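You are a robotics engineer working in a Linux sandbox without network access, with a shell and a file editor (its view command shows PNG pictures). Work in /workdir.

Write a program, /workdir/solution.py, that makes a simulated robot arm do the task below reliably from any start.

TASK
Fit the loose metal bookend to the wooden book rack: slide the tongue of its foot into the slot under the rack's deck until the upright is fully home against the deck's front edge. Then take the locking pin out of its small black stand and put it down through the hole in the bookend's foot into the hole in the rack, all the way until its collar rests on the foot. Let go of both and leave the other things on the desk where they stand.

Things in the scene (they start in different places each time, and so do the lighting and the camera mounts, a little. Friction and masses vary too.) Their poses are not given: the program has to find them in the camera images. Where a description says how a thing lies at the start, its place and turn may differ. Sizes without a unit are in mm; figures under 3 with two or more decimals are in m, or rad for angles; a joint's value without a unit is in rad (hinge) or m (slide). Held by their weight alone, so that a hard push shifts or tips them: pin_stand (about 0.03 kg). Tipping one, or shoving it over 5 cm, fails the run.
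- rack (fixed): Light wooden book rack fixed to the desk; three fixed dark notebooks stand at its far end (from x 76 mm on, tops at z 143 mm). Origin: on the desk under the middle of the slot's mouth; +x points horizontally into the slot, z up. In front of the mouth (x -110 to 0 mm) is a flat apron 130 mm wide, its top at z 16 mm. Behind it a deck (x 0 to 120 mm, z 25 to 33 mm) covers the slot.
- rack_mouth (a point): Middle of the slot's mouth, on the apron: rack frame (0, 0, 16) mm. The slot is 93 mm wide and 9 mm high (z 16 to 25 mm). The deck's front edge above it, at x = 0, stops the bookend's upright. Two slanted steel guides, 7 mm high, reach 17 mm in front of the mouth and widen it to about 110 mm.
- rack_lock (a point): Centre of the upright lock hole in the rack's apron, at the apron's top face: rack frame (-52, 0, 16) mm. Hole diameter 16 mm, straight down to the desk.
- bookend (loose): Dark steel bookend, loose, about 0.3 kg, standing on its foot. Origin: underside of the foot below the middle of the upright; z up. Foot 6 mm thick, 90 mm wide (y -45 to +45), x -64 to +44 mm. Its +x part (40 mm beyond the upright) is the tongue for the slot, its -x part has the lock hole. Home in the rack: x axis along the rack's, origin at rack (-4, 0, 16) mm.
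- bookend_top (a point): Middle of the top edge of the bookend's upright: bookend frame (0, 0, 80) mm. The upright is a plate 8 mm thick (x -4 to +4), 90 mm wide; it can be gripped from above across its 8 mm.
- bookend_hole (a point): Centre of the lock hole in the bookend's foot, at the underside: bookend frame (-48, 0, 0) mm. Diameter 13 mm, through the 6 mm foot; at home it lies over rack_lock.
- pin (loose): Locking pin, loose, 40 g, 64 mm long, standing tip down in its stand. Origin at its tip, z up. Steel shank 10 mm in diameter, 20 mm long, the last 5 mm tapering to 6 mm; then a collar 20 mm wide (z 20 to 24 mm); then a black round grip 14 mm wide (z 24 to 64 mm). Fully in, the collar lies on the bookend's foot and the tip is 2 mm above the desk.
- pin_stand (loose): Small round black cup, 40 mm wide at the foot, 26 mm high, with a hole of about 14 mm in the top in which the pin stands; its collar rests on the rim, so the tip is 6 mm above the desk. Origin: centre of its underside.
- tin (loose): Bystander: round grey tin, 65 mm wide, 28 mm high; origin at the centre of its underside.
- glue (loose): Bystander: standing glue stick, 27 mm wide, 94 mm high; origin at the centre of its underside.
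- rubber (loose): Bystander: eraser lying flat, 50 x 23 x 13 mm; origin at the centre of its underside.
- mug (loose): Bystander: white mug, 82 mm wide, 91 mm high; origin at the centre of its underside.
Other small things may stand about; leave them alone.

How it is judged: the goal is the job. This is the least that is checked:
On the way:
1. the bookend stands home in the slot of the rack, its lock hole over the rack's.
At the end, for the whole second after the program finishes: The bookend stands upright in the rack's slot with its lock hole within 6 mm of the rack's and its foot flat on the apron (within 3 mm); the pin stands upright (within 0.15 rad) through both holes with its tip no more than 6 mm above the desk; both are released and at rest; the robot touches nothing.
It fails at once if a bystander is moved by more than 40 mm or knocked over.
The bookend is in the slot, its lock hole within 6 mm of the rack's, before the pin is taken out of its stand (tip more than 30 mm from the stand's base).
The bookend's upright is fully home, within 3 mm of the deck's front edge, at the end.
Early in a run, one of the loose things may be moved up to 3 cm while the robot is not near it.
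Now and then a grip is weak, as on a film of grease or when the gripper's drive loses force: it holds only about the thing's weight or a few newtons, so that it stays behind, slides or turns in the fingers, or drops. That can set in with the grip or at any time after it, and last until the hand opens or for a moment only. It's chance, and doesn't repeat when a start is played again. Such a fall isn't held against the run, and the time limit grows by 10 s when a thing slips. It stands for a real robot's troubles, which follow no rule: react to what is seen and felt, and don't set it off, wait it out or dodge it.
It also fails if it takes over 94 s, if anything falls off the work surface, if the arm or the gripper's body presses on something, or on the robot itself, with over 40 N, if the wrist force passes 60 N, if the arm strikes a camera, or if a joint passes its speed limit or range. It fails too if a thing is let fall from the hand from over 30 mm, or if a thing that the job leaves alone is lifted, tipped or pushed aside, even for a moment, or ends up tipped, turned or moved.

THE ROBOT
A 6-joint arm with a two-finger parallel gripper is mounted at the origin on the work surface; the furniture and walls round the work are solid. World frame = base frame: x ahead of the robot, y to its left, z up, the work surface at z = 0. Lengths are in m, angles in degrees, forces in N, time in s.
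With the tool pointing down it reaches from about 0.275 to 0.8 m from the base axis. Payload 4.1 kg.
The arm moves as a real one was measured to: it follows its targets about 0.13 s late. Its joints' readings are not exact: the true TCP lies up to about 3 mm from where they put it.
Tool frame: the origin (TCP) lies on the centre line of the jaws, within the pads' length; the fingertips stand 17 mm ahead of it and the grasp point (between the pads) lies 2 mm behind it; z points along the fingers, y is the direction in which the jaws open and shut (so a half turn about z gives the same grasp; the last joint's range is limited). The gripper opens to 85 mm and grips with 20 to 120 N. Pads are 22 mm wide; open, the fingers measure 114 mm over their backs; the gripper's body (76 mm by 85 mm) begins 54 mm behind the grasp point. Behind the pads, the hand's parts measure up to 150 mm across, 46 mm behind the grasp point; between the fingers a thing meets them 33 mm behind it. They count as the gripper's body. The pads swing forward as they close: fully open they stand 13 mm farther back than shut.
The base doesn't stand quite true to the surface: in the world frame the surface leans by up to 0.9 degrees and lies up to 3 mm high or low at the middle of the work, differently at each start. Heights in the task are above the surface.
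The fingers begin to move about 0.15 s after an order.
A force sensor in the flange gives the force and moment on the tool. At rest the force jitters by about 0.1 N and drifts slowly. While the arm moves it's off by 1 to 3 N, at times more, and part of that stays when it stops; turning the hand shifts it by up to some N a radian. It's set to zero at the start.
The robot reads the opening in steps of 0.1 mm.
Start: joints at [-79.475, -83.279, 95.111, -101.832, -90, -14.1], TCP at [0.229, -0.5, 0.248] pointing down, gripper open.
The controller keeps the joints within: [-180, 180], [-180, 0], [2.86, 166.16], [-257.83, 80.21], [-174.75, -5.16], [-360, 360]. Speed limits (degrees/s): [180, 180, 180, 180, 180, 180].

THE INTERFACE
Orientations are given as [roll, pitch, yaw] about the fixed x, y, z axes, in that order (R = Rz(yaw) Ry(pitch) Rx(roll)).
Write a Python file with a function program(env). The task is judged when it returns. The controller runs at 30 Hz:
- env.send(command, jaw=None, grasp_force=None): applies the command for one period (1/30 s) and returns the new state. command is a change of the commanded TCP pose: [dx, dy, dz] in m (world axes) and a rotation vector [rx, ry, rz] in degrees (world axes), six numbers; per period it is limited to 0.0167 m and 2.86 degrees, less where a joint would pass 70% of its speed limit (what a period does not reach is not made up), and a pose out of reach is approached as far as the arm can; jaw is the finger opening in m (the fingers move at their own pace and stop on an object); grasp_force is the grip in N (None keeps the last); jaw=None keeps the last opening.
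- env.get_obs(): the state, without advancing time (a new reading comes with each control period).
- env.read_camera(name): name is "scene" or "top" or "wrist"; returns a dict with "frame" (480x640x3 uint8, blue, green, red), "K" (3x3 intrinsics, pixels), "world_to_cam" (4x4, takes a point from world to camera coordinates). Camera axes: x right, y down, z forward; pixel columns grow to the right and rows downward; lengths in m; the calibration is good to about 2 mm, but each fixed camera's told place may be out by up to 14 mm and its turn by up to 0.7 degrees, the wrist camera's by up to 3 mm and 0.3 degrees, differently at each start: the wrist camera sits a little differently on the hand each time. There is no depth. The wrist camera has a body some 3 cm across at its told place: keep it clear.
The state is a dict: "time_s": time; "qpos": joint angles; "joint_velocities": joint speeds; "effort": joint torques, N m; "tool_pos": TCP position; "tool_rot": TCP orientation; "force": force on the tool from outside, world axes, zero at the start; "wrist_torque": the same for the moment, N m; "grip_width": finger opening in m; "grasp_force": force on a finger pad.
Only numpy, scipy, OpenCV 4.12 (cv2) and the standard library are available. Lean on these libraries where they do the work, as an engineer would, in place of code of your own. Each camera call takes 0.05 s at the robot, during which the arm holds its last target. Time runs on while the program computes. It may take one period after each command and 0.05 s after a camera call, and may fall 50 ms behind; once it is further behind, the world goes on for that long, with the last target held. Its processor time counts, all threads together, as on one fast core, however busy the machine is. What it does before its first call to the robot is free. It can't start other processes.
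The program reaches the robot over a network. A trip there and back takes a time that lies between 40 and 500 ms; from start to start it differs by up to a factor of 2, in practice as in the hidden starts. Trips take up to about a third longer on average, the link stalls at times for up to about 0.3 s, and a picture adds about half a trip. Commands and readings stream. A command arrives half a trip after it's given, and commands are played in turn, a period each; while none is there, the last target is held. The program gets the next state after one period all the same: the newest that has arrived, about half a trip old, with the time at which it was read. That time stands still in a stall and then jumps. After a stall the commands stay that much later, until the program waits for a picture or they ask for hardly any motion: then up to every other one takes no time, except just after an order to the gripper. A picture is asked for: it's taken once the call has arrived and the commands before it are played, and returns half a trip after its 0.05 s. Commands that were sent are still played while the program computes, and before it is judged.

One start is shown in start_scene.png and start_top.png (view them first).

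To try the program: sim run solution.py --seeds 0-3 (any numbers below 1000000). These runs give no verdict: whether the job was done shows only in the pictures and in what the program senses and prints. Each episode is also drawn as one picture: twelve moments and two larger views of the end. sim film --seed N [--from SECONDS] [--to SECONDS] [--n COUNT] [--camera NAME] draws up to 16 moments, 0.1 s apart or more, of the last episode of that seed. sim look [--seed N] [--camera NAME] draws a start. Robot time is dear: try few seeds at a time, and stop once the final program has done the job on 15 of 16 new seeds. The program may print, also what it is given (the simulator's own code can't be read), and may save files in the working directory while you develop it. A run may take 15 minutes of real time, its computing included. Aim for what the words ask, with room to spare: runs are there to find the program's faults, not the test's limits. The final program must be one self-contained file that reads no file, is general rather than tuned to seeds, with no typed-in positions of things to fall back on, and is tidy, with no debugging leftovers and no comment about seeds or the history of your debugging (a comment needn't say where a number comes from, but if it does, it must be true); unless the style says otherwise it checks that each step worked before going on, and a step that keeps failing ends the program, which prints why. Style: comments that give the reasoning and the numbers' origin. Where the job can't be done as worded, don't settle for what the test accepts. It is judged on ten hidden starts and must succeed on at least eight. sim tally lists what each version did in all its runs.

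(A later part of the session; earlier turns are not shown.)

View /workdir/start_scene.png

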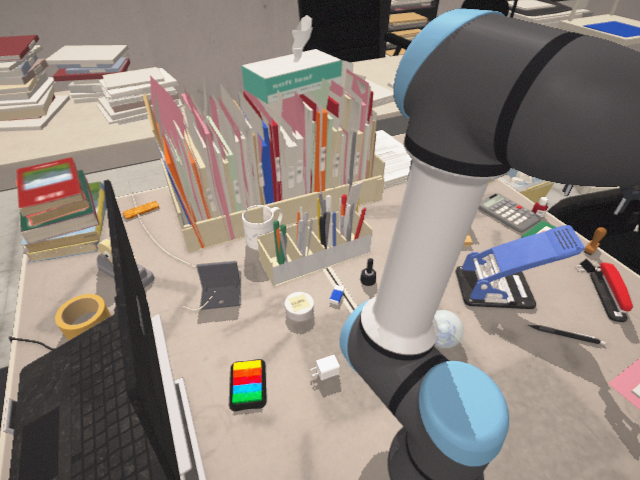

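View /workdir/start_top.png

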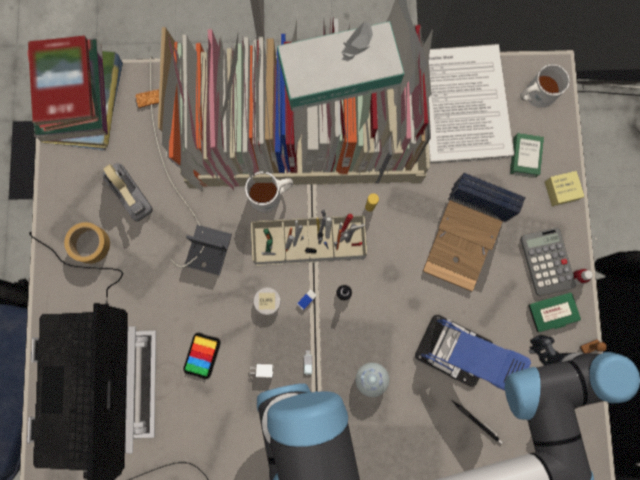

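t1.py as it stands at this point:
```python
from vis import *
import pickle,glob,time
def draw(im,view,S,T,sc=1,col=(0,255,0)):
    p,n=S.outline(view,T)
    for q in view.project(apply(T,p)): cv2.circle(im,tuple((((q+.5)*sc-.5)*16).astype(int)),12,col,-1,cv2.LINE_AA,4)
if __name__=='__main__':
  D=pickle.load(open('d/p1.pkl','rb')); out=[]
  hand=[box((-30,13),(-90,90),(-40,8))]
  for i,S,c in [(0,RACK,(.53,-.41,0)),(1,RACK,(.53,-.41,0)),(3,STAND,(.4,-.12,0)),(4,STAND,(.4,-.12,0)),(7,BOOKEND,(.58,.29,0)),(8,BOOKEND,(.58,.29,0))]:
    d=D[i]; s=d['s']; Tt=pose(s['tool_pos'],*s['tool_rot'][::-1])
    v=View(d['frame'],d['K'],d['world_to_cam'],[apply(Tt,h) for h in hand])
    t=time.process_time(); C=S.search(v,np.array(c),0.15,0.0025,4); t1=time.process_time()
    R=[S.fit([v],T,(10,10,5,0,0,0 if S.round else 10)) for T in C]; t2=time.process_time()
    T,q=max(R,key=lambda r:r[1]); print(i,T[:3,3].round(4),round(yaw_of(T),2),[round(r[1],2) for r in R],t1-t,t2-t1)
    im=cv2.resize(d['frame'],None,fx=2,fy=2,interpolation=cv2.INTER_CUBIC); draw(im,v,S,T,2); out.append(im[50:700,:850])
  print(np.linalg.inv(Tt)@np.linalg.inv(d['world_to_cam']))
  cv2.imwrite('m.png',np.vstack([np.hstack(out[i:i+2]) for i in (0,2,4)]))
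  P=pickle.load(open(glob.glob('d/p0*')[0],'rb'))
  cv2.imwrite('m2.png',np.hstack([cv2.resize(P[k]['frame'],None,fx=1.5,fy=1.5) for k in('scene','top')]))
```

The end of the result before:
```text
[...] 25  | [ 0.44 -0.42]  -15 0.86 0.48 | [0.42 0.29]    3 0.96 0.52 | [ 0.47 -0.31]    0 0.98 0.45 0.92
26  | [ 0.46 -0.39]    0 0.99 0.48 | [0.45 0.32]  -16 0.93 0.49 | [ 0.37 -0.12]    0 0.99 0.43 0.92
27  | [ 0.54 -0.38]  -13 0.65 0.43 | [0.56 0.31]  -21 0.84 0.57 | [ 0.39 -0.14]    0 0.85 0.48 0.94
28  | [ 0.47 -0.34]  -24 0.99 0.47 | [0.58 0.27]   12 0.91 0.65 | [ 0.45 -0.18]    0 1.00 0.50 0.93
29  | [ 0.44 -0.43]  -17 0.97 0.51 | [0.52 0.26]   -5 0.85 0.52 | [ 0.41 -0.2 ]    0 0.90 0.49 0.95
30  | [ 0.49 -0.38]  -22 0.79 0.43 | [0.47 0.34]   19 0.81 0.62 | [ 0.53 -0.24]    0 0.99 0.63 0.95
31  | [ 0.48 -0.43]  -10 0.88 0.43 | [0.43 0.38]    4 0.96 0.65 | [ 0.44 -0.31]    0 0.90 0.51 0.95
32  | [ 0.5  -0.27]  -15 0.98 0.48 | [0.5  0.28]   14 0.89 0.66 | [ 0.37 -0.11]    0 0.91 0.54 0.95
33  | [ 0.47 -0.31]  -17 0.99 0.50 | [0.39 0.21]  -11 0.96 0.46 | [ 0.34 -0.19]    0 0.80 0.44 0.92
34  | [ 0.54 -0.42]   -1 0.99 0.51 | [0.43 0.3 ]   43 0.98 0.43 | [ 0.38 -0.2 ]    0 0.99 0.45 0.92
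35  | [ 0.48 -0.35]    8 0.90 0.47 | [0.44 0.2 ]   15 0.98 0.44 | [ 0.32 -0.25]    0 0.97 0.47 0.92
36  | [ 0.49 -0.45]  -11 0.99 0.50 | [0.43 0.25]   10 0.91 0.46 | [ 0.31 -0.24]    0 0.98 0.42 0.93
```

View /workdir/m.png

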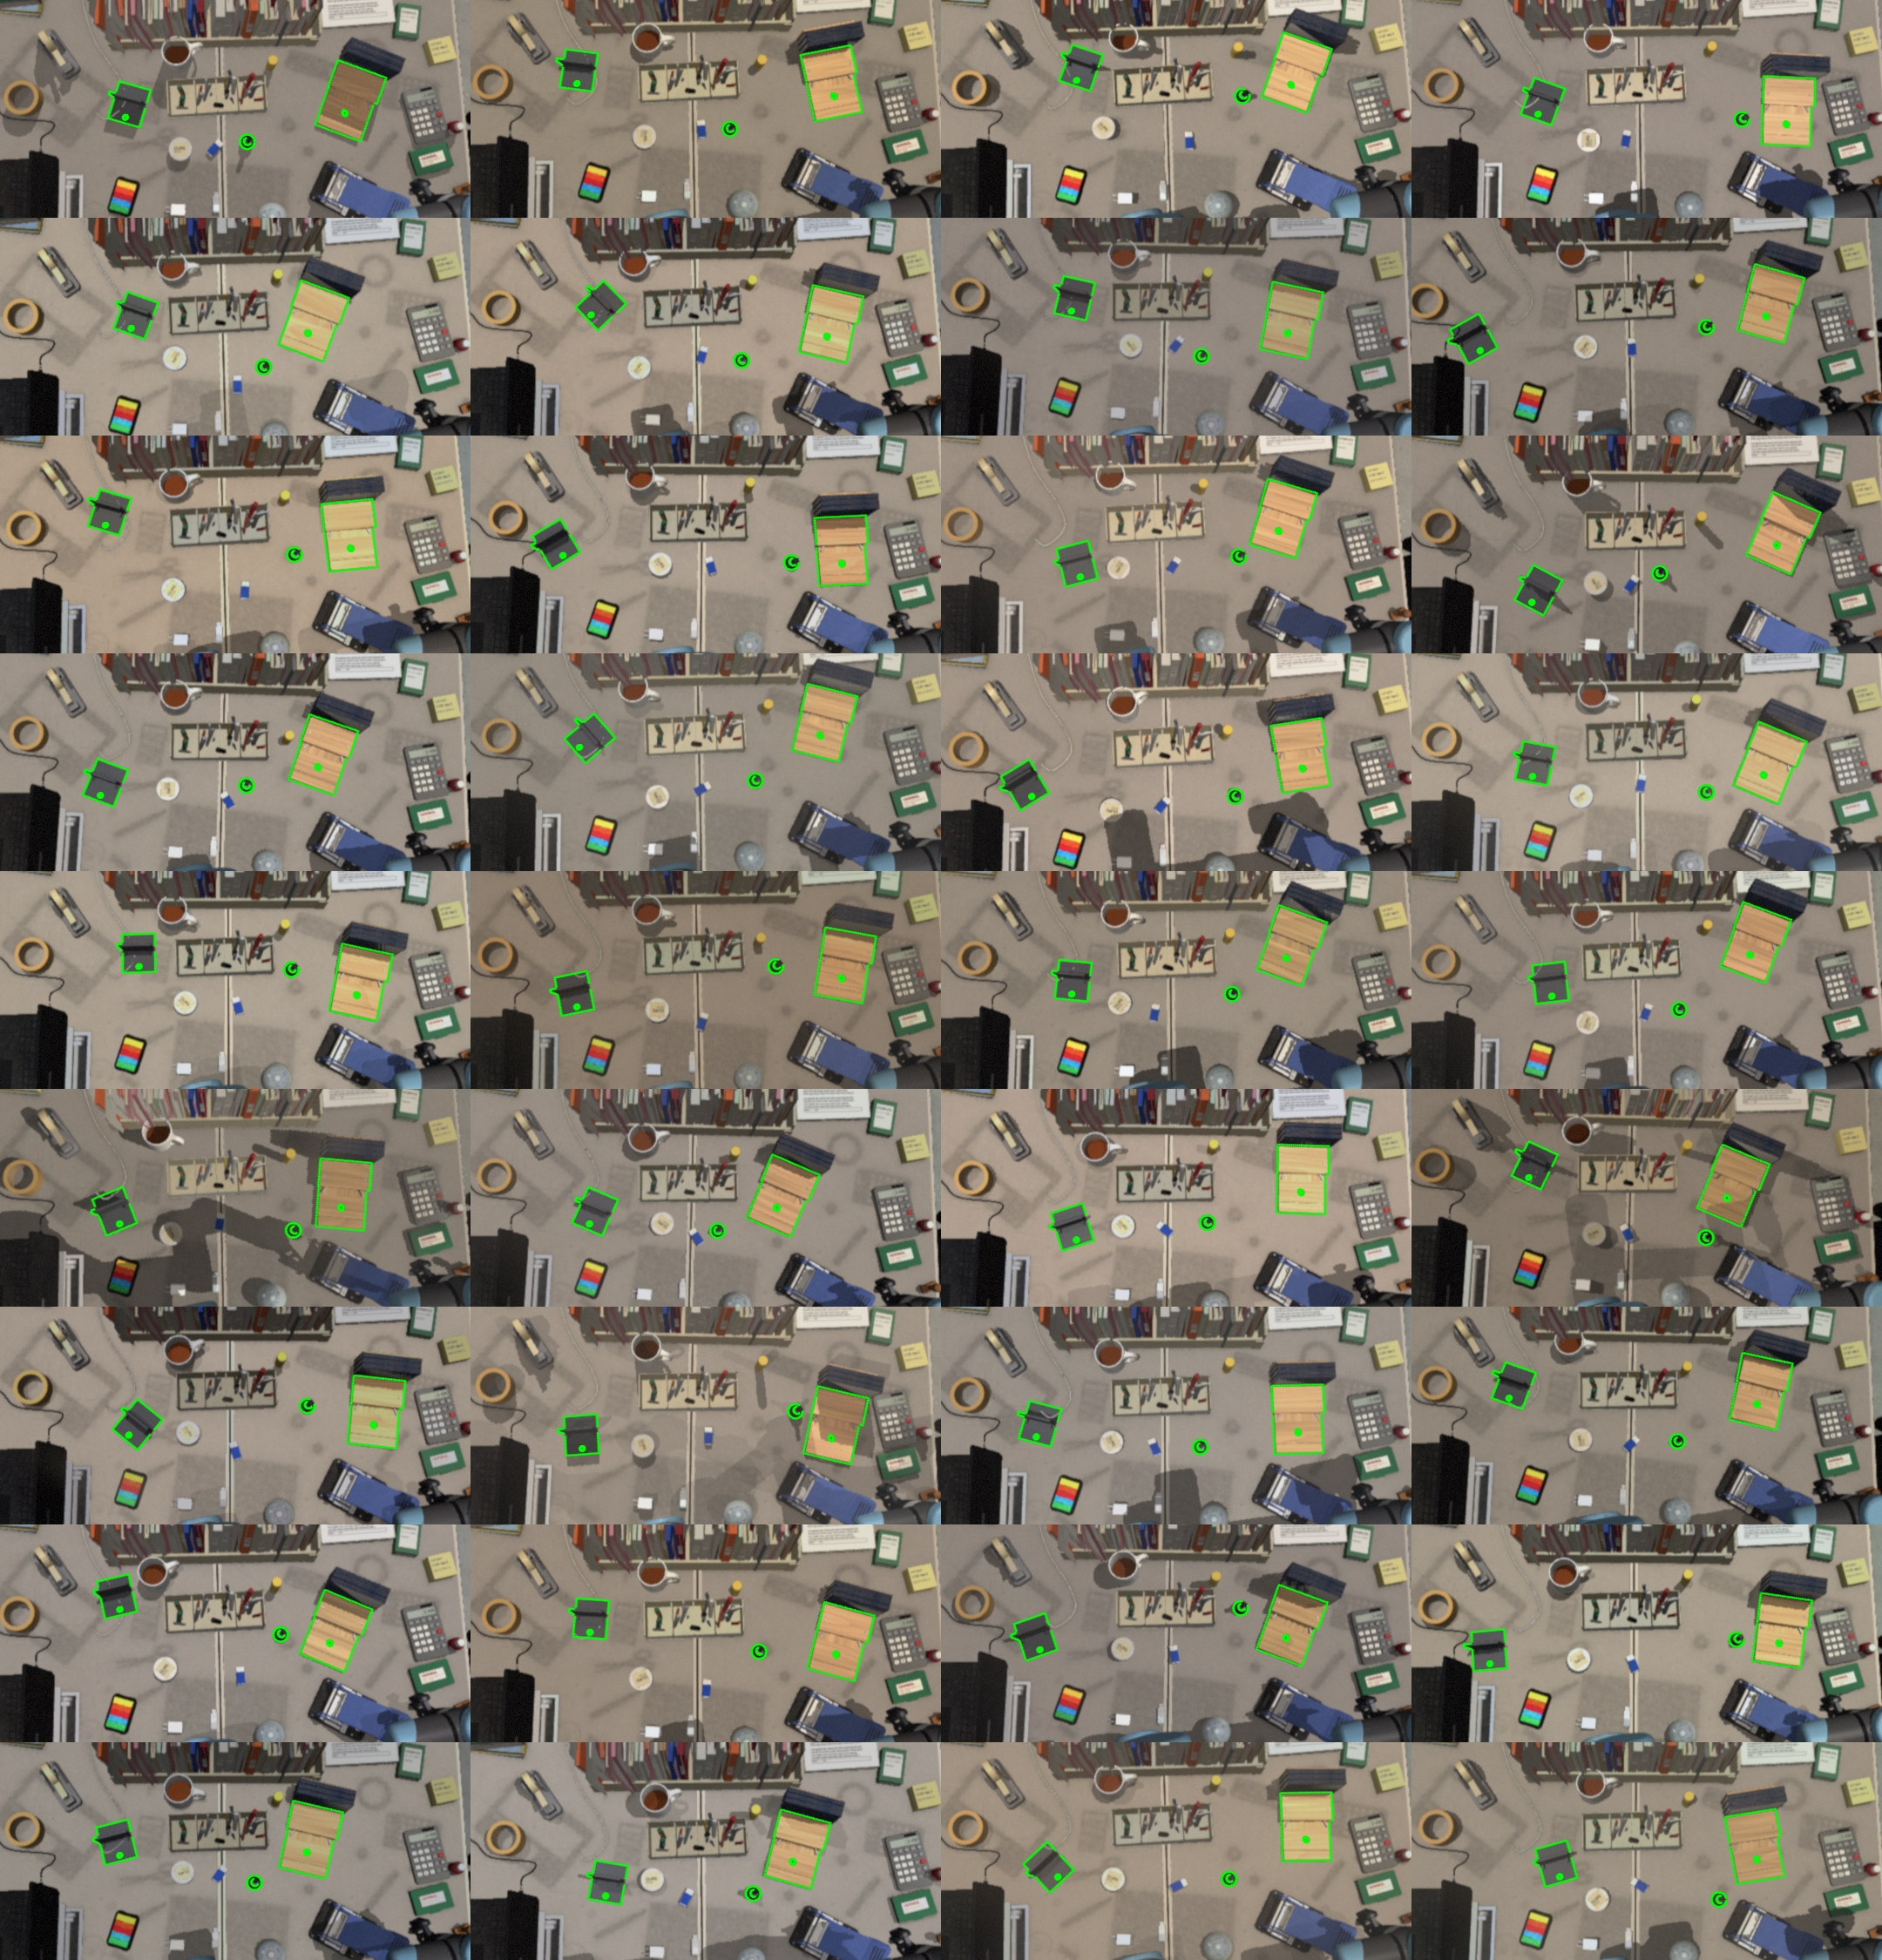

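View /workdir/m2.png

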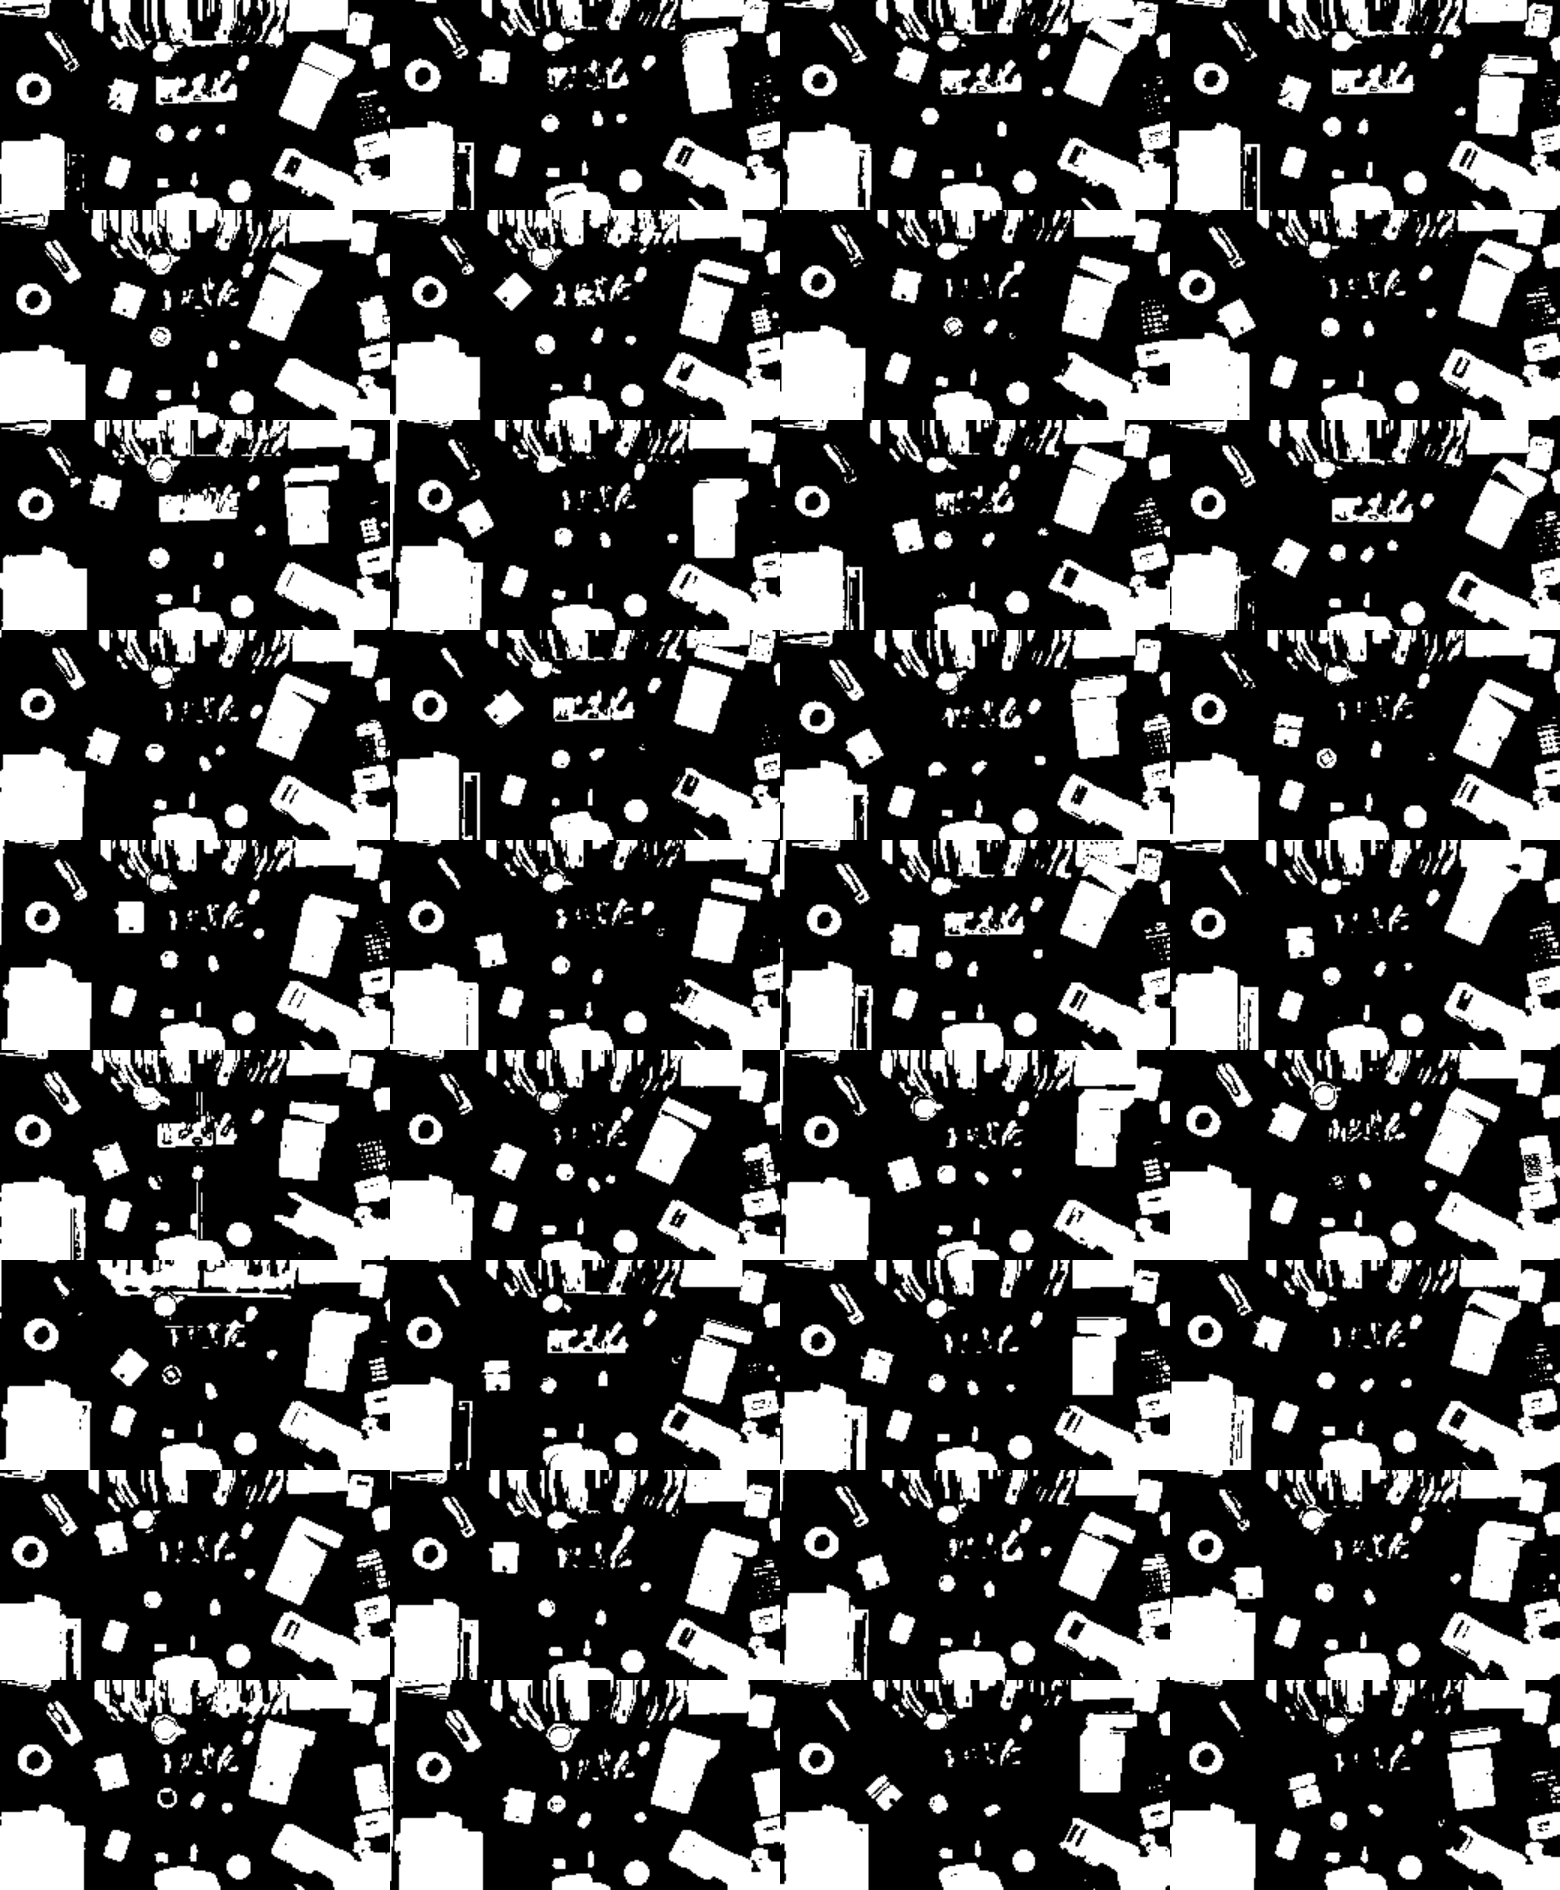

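```bash
cd /workdir; cat > t3.py <<'E'
from t1 import *
P=pickle.load(open(glob.glob('d/p0*')[0],'rb'))
true={RACK:pose((.5529,-.424,0),10.2),BOOKEND:pose((.621,.269,-.001),-7.5),STAND:pose((.4175,-.141,-.001))}
Ms={}
for k in('top','scene'):
    c=P[k]; v=View(c['frame'],c['K'],c['world_to_cam']); X=[];U=[]
    for S,T in true.items():
        if k=='scene' and S is RACK: continue
        R=[S.fit([v],t,(10,10,0,0,0,0 if S.round else 10),(3,2)) for t in S.search(v,T[:3,3],.14,.004,8)]
        t,q=max(R,key=lambda r:r[1]); print(k,(t-T)[:3,3].round(3),q); X.append(T[:3,3]); U.append(v.project(t[:3,3]))
    X=np.array(X);U=np.array(U)
    Pm=lambda d:c['K']@(pose(d[:3]*.008,*(d[3:]*.4))@c['world_to_cam'])[:3]
    def f(d):
        q=np.c_[X,np.ones(len(X))]@Pm(d).T; return np.r_[(q[:,:2]/q[:,2:]-U).ravel(),d*.5]
    Ms[k]=Pm(least_squares(f,np.zeros(6)).x)
for n,a,b in [('laptop',(163,279),(1100,429)),('laptop2',(163,279),(1148,440)),('stand',(245,482),(1160,468)),('redpen',(518,287),(1490,297)),('punch',(866,328),(1758,518)),('org',(405,395),(1344,368)),('green',(418,330),(1362,322))]:
    a=np.array(a)/1.5;b=(np.array(b)-[960,0])/1.5
    X=cv2.triangulatePoints(Ms['scene'],Ms['top'],a,b)[:,0]; q=Ms['top']@X; print(n,(X[:3]/X[3]).round(3),q[:2]/q[2]-b)
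a=P['top']['frame'][250:480,10:200];b=P['scene']['frame'][170:480,0:256]
g=lambda i:cv2.resize((255*(i/255)**.5).astype('u1'),(760,920),interpolation=cv2.INTER_CUBIC)
cv2.imwrite('m.png',np.hstack([g(a),g(b)]))
E
python3 t3.py; sim look --seed 7 --camera scene
```

View /workdir/m.png

View /workdir/pics/film_2_1.png

```text
top [-0.014  0.019  0.   ] 0.9837610721588135
top [-0.036  0.026  0.   ] 0.9830508232116699
top [-0.016  0.018  0.   ] 1.0
scene [-0.023  0.009  0.   ] 0.9834710955619812
scene [-0.001  0.003  0.   ] 0.7777777910232544
laptop [0.4   0.341 0.433] [1.29543682 0.15446022]
laptop2 [0.387 0.305 0.431] [-9.41518334 -0.82249107]
stand [0.36  0.342 0.194] [0.55536138 0.12184809]
redpen [ 0.59  -0.133  0.138] [0.37416971 0.22206668]
punch [ 0.245 -0.496  0.16 ] [1.6334938  2.20617632]
org [0.505 0.097 0.074] [-1.48576512 -0.6261825 ]
green [0.561 0.058 0.145] [0.43736902 0.19416557]
picture: /workdir/pics/look_38.png
```

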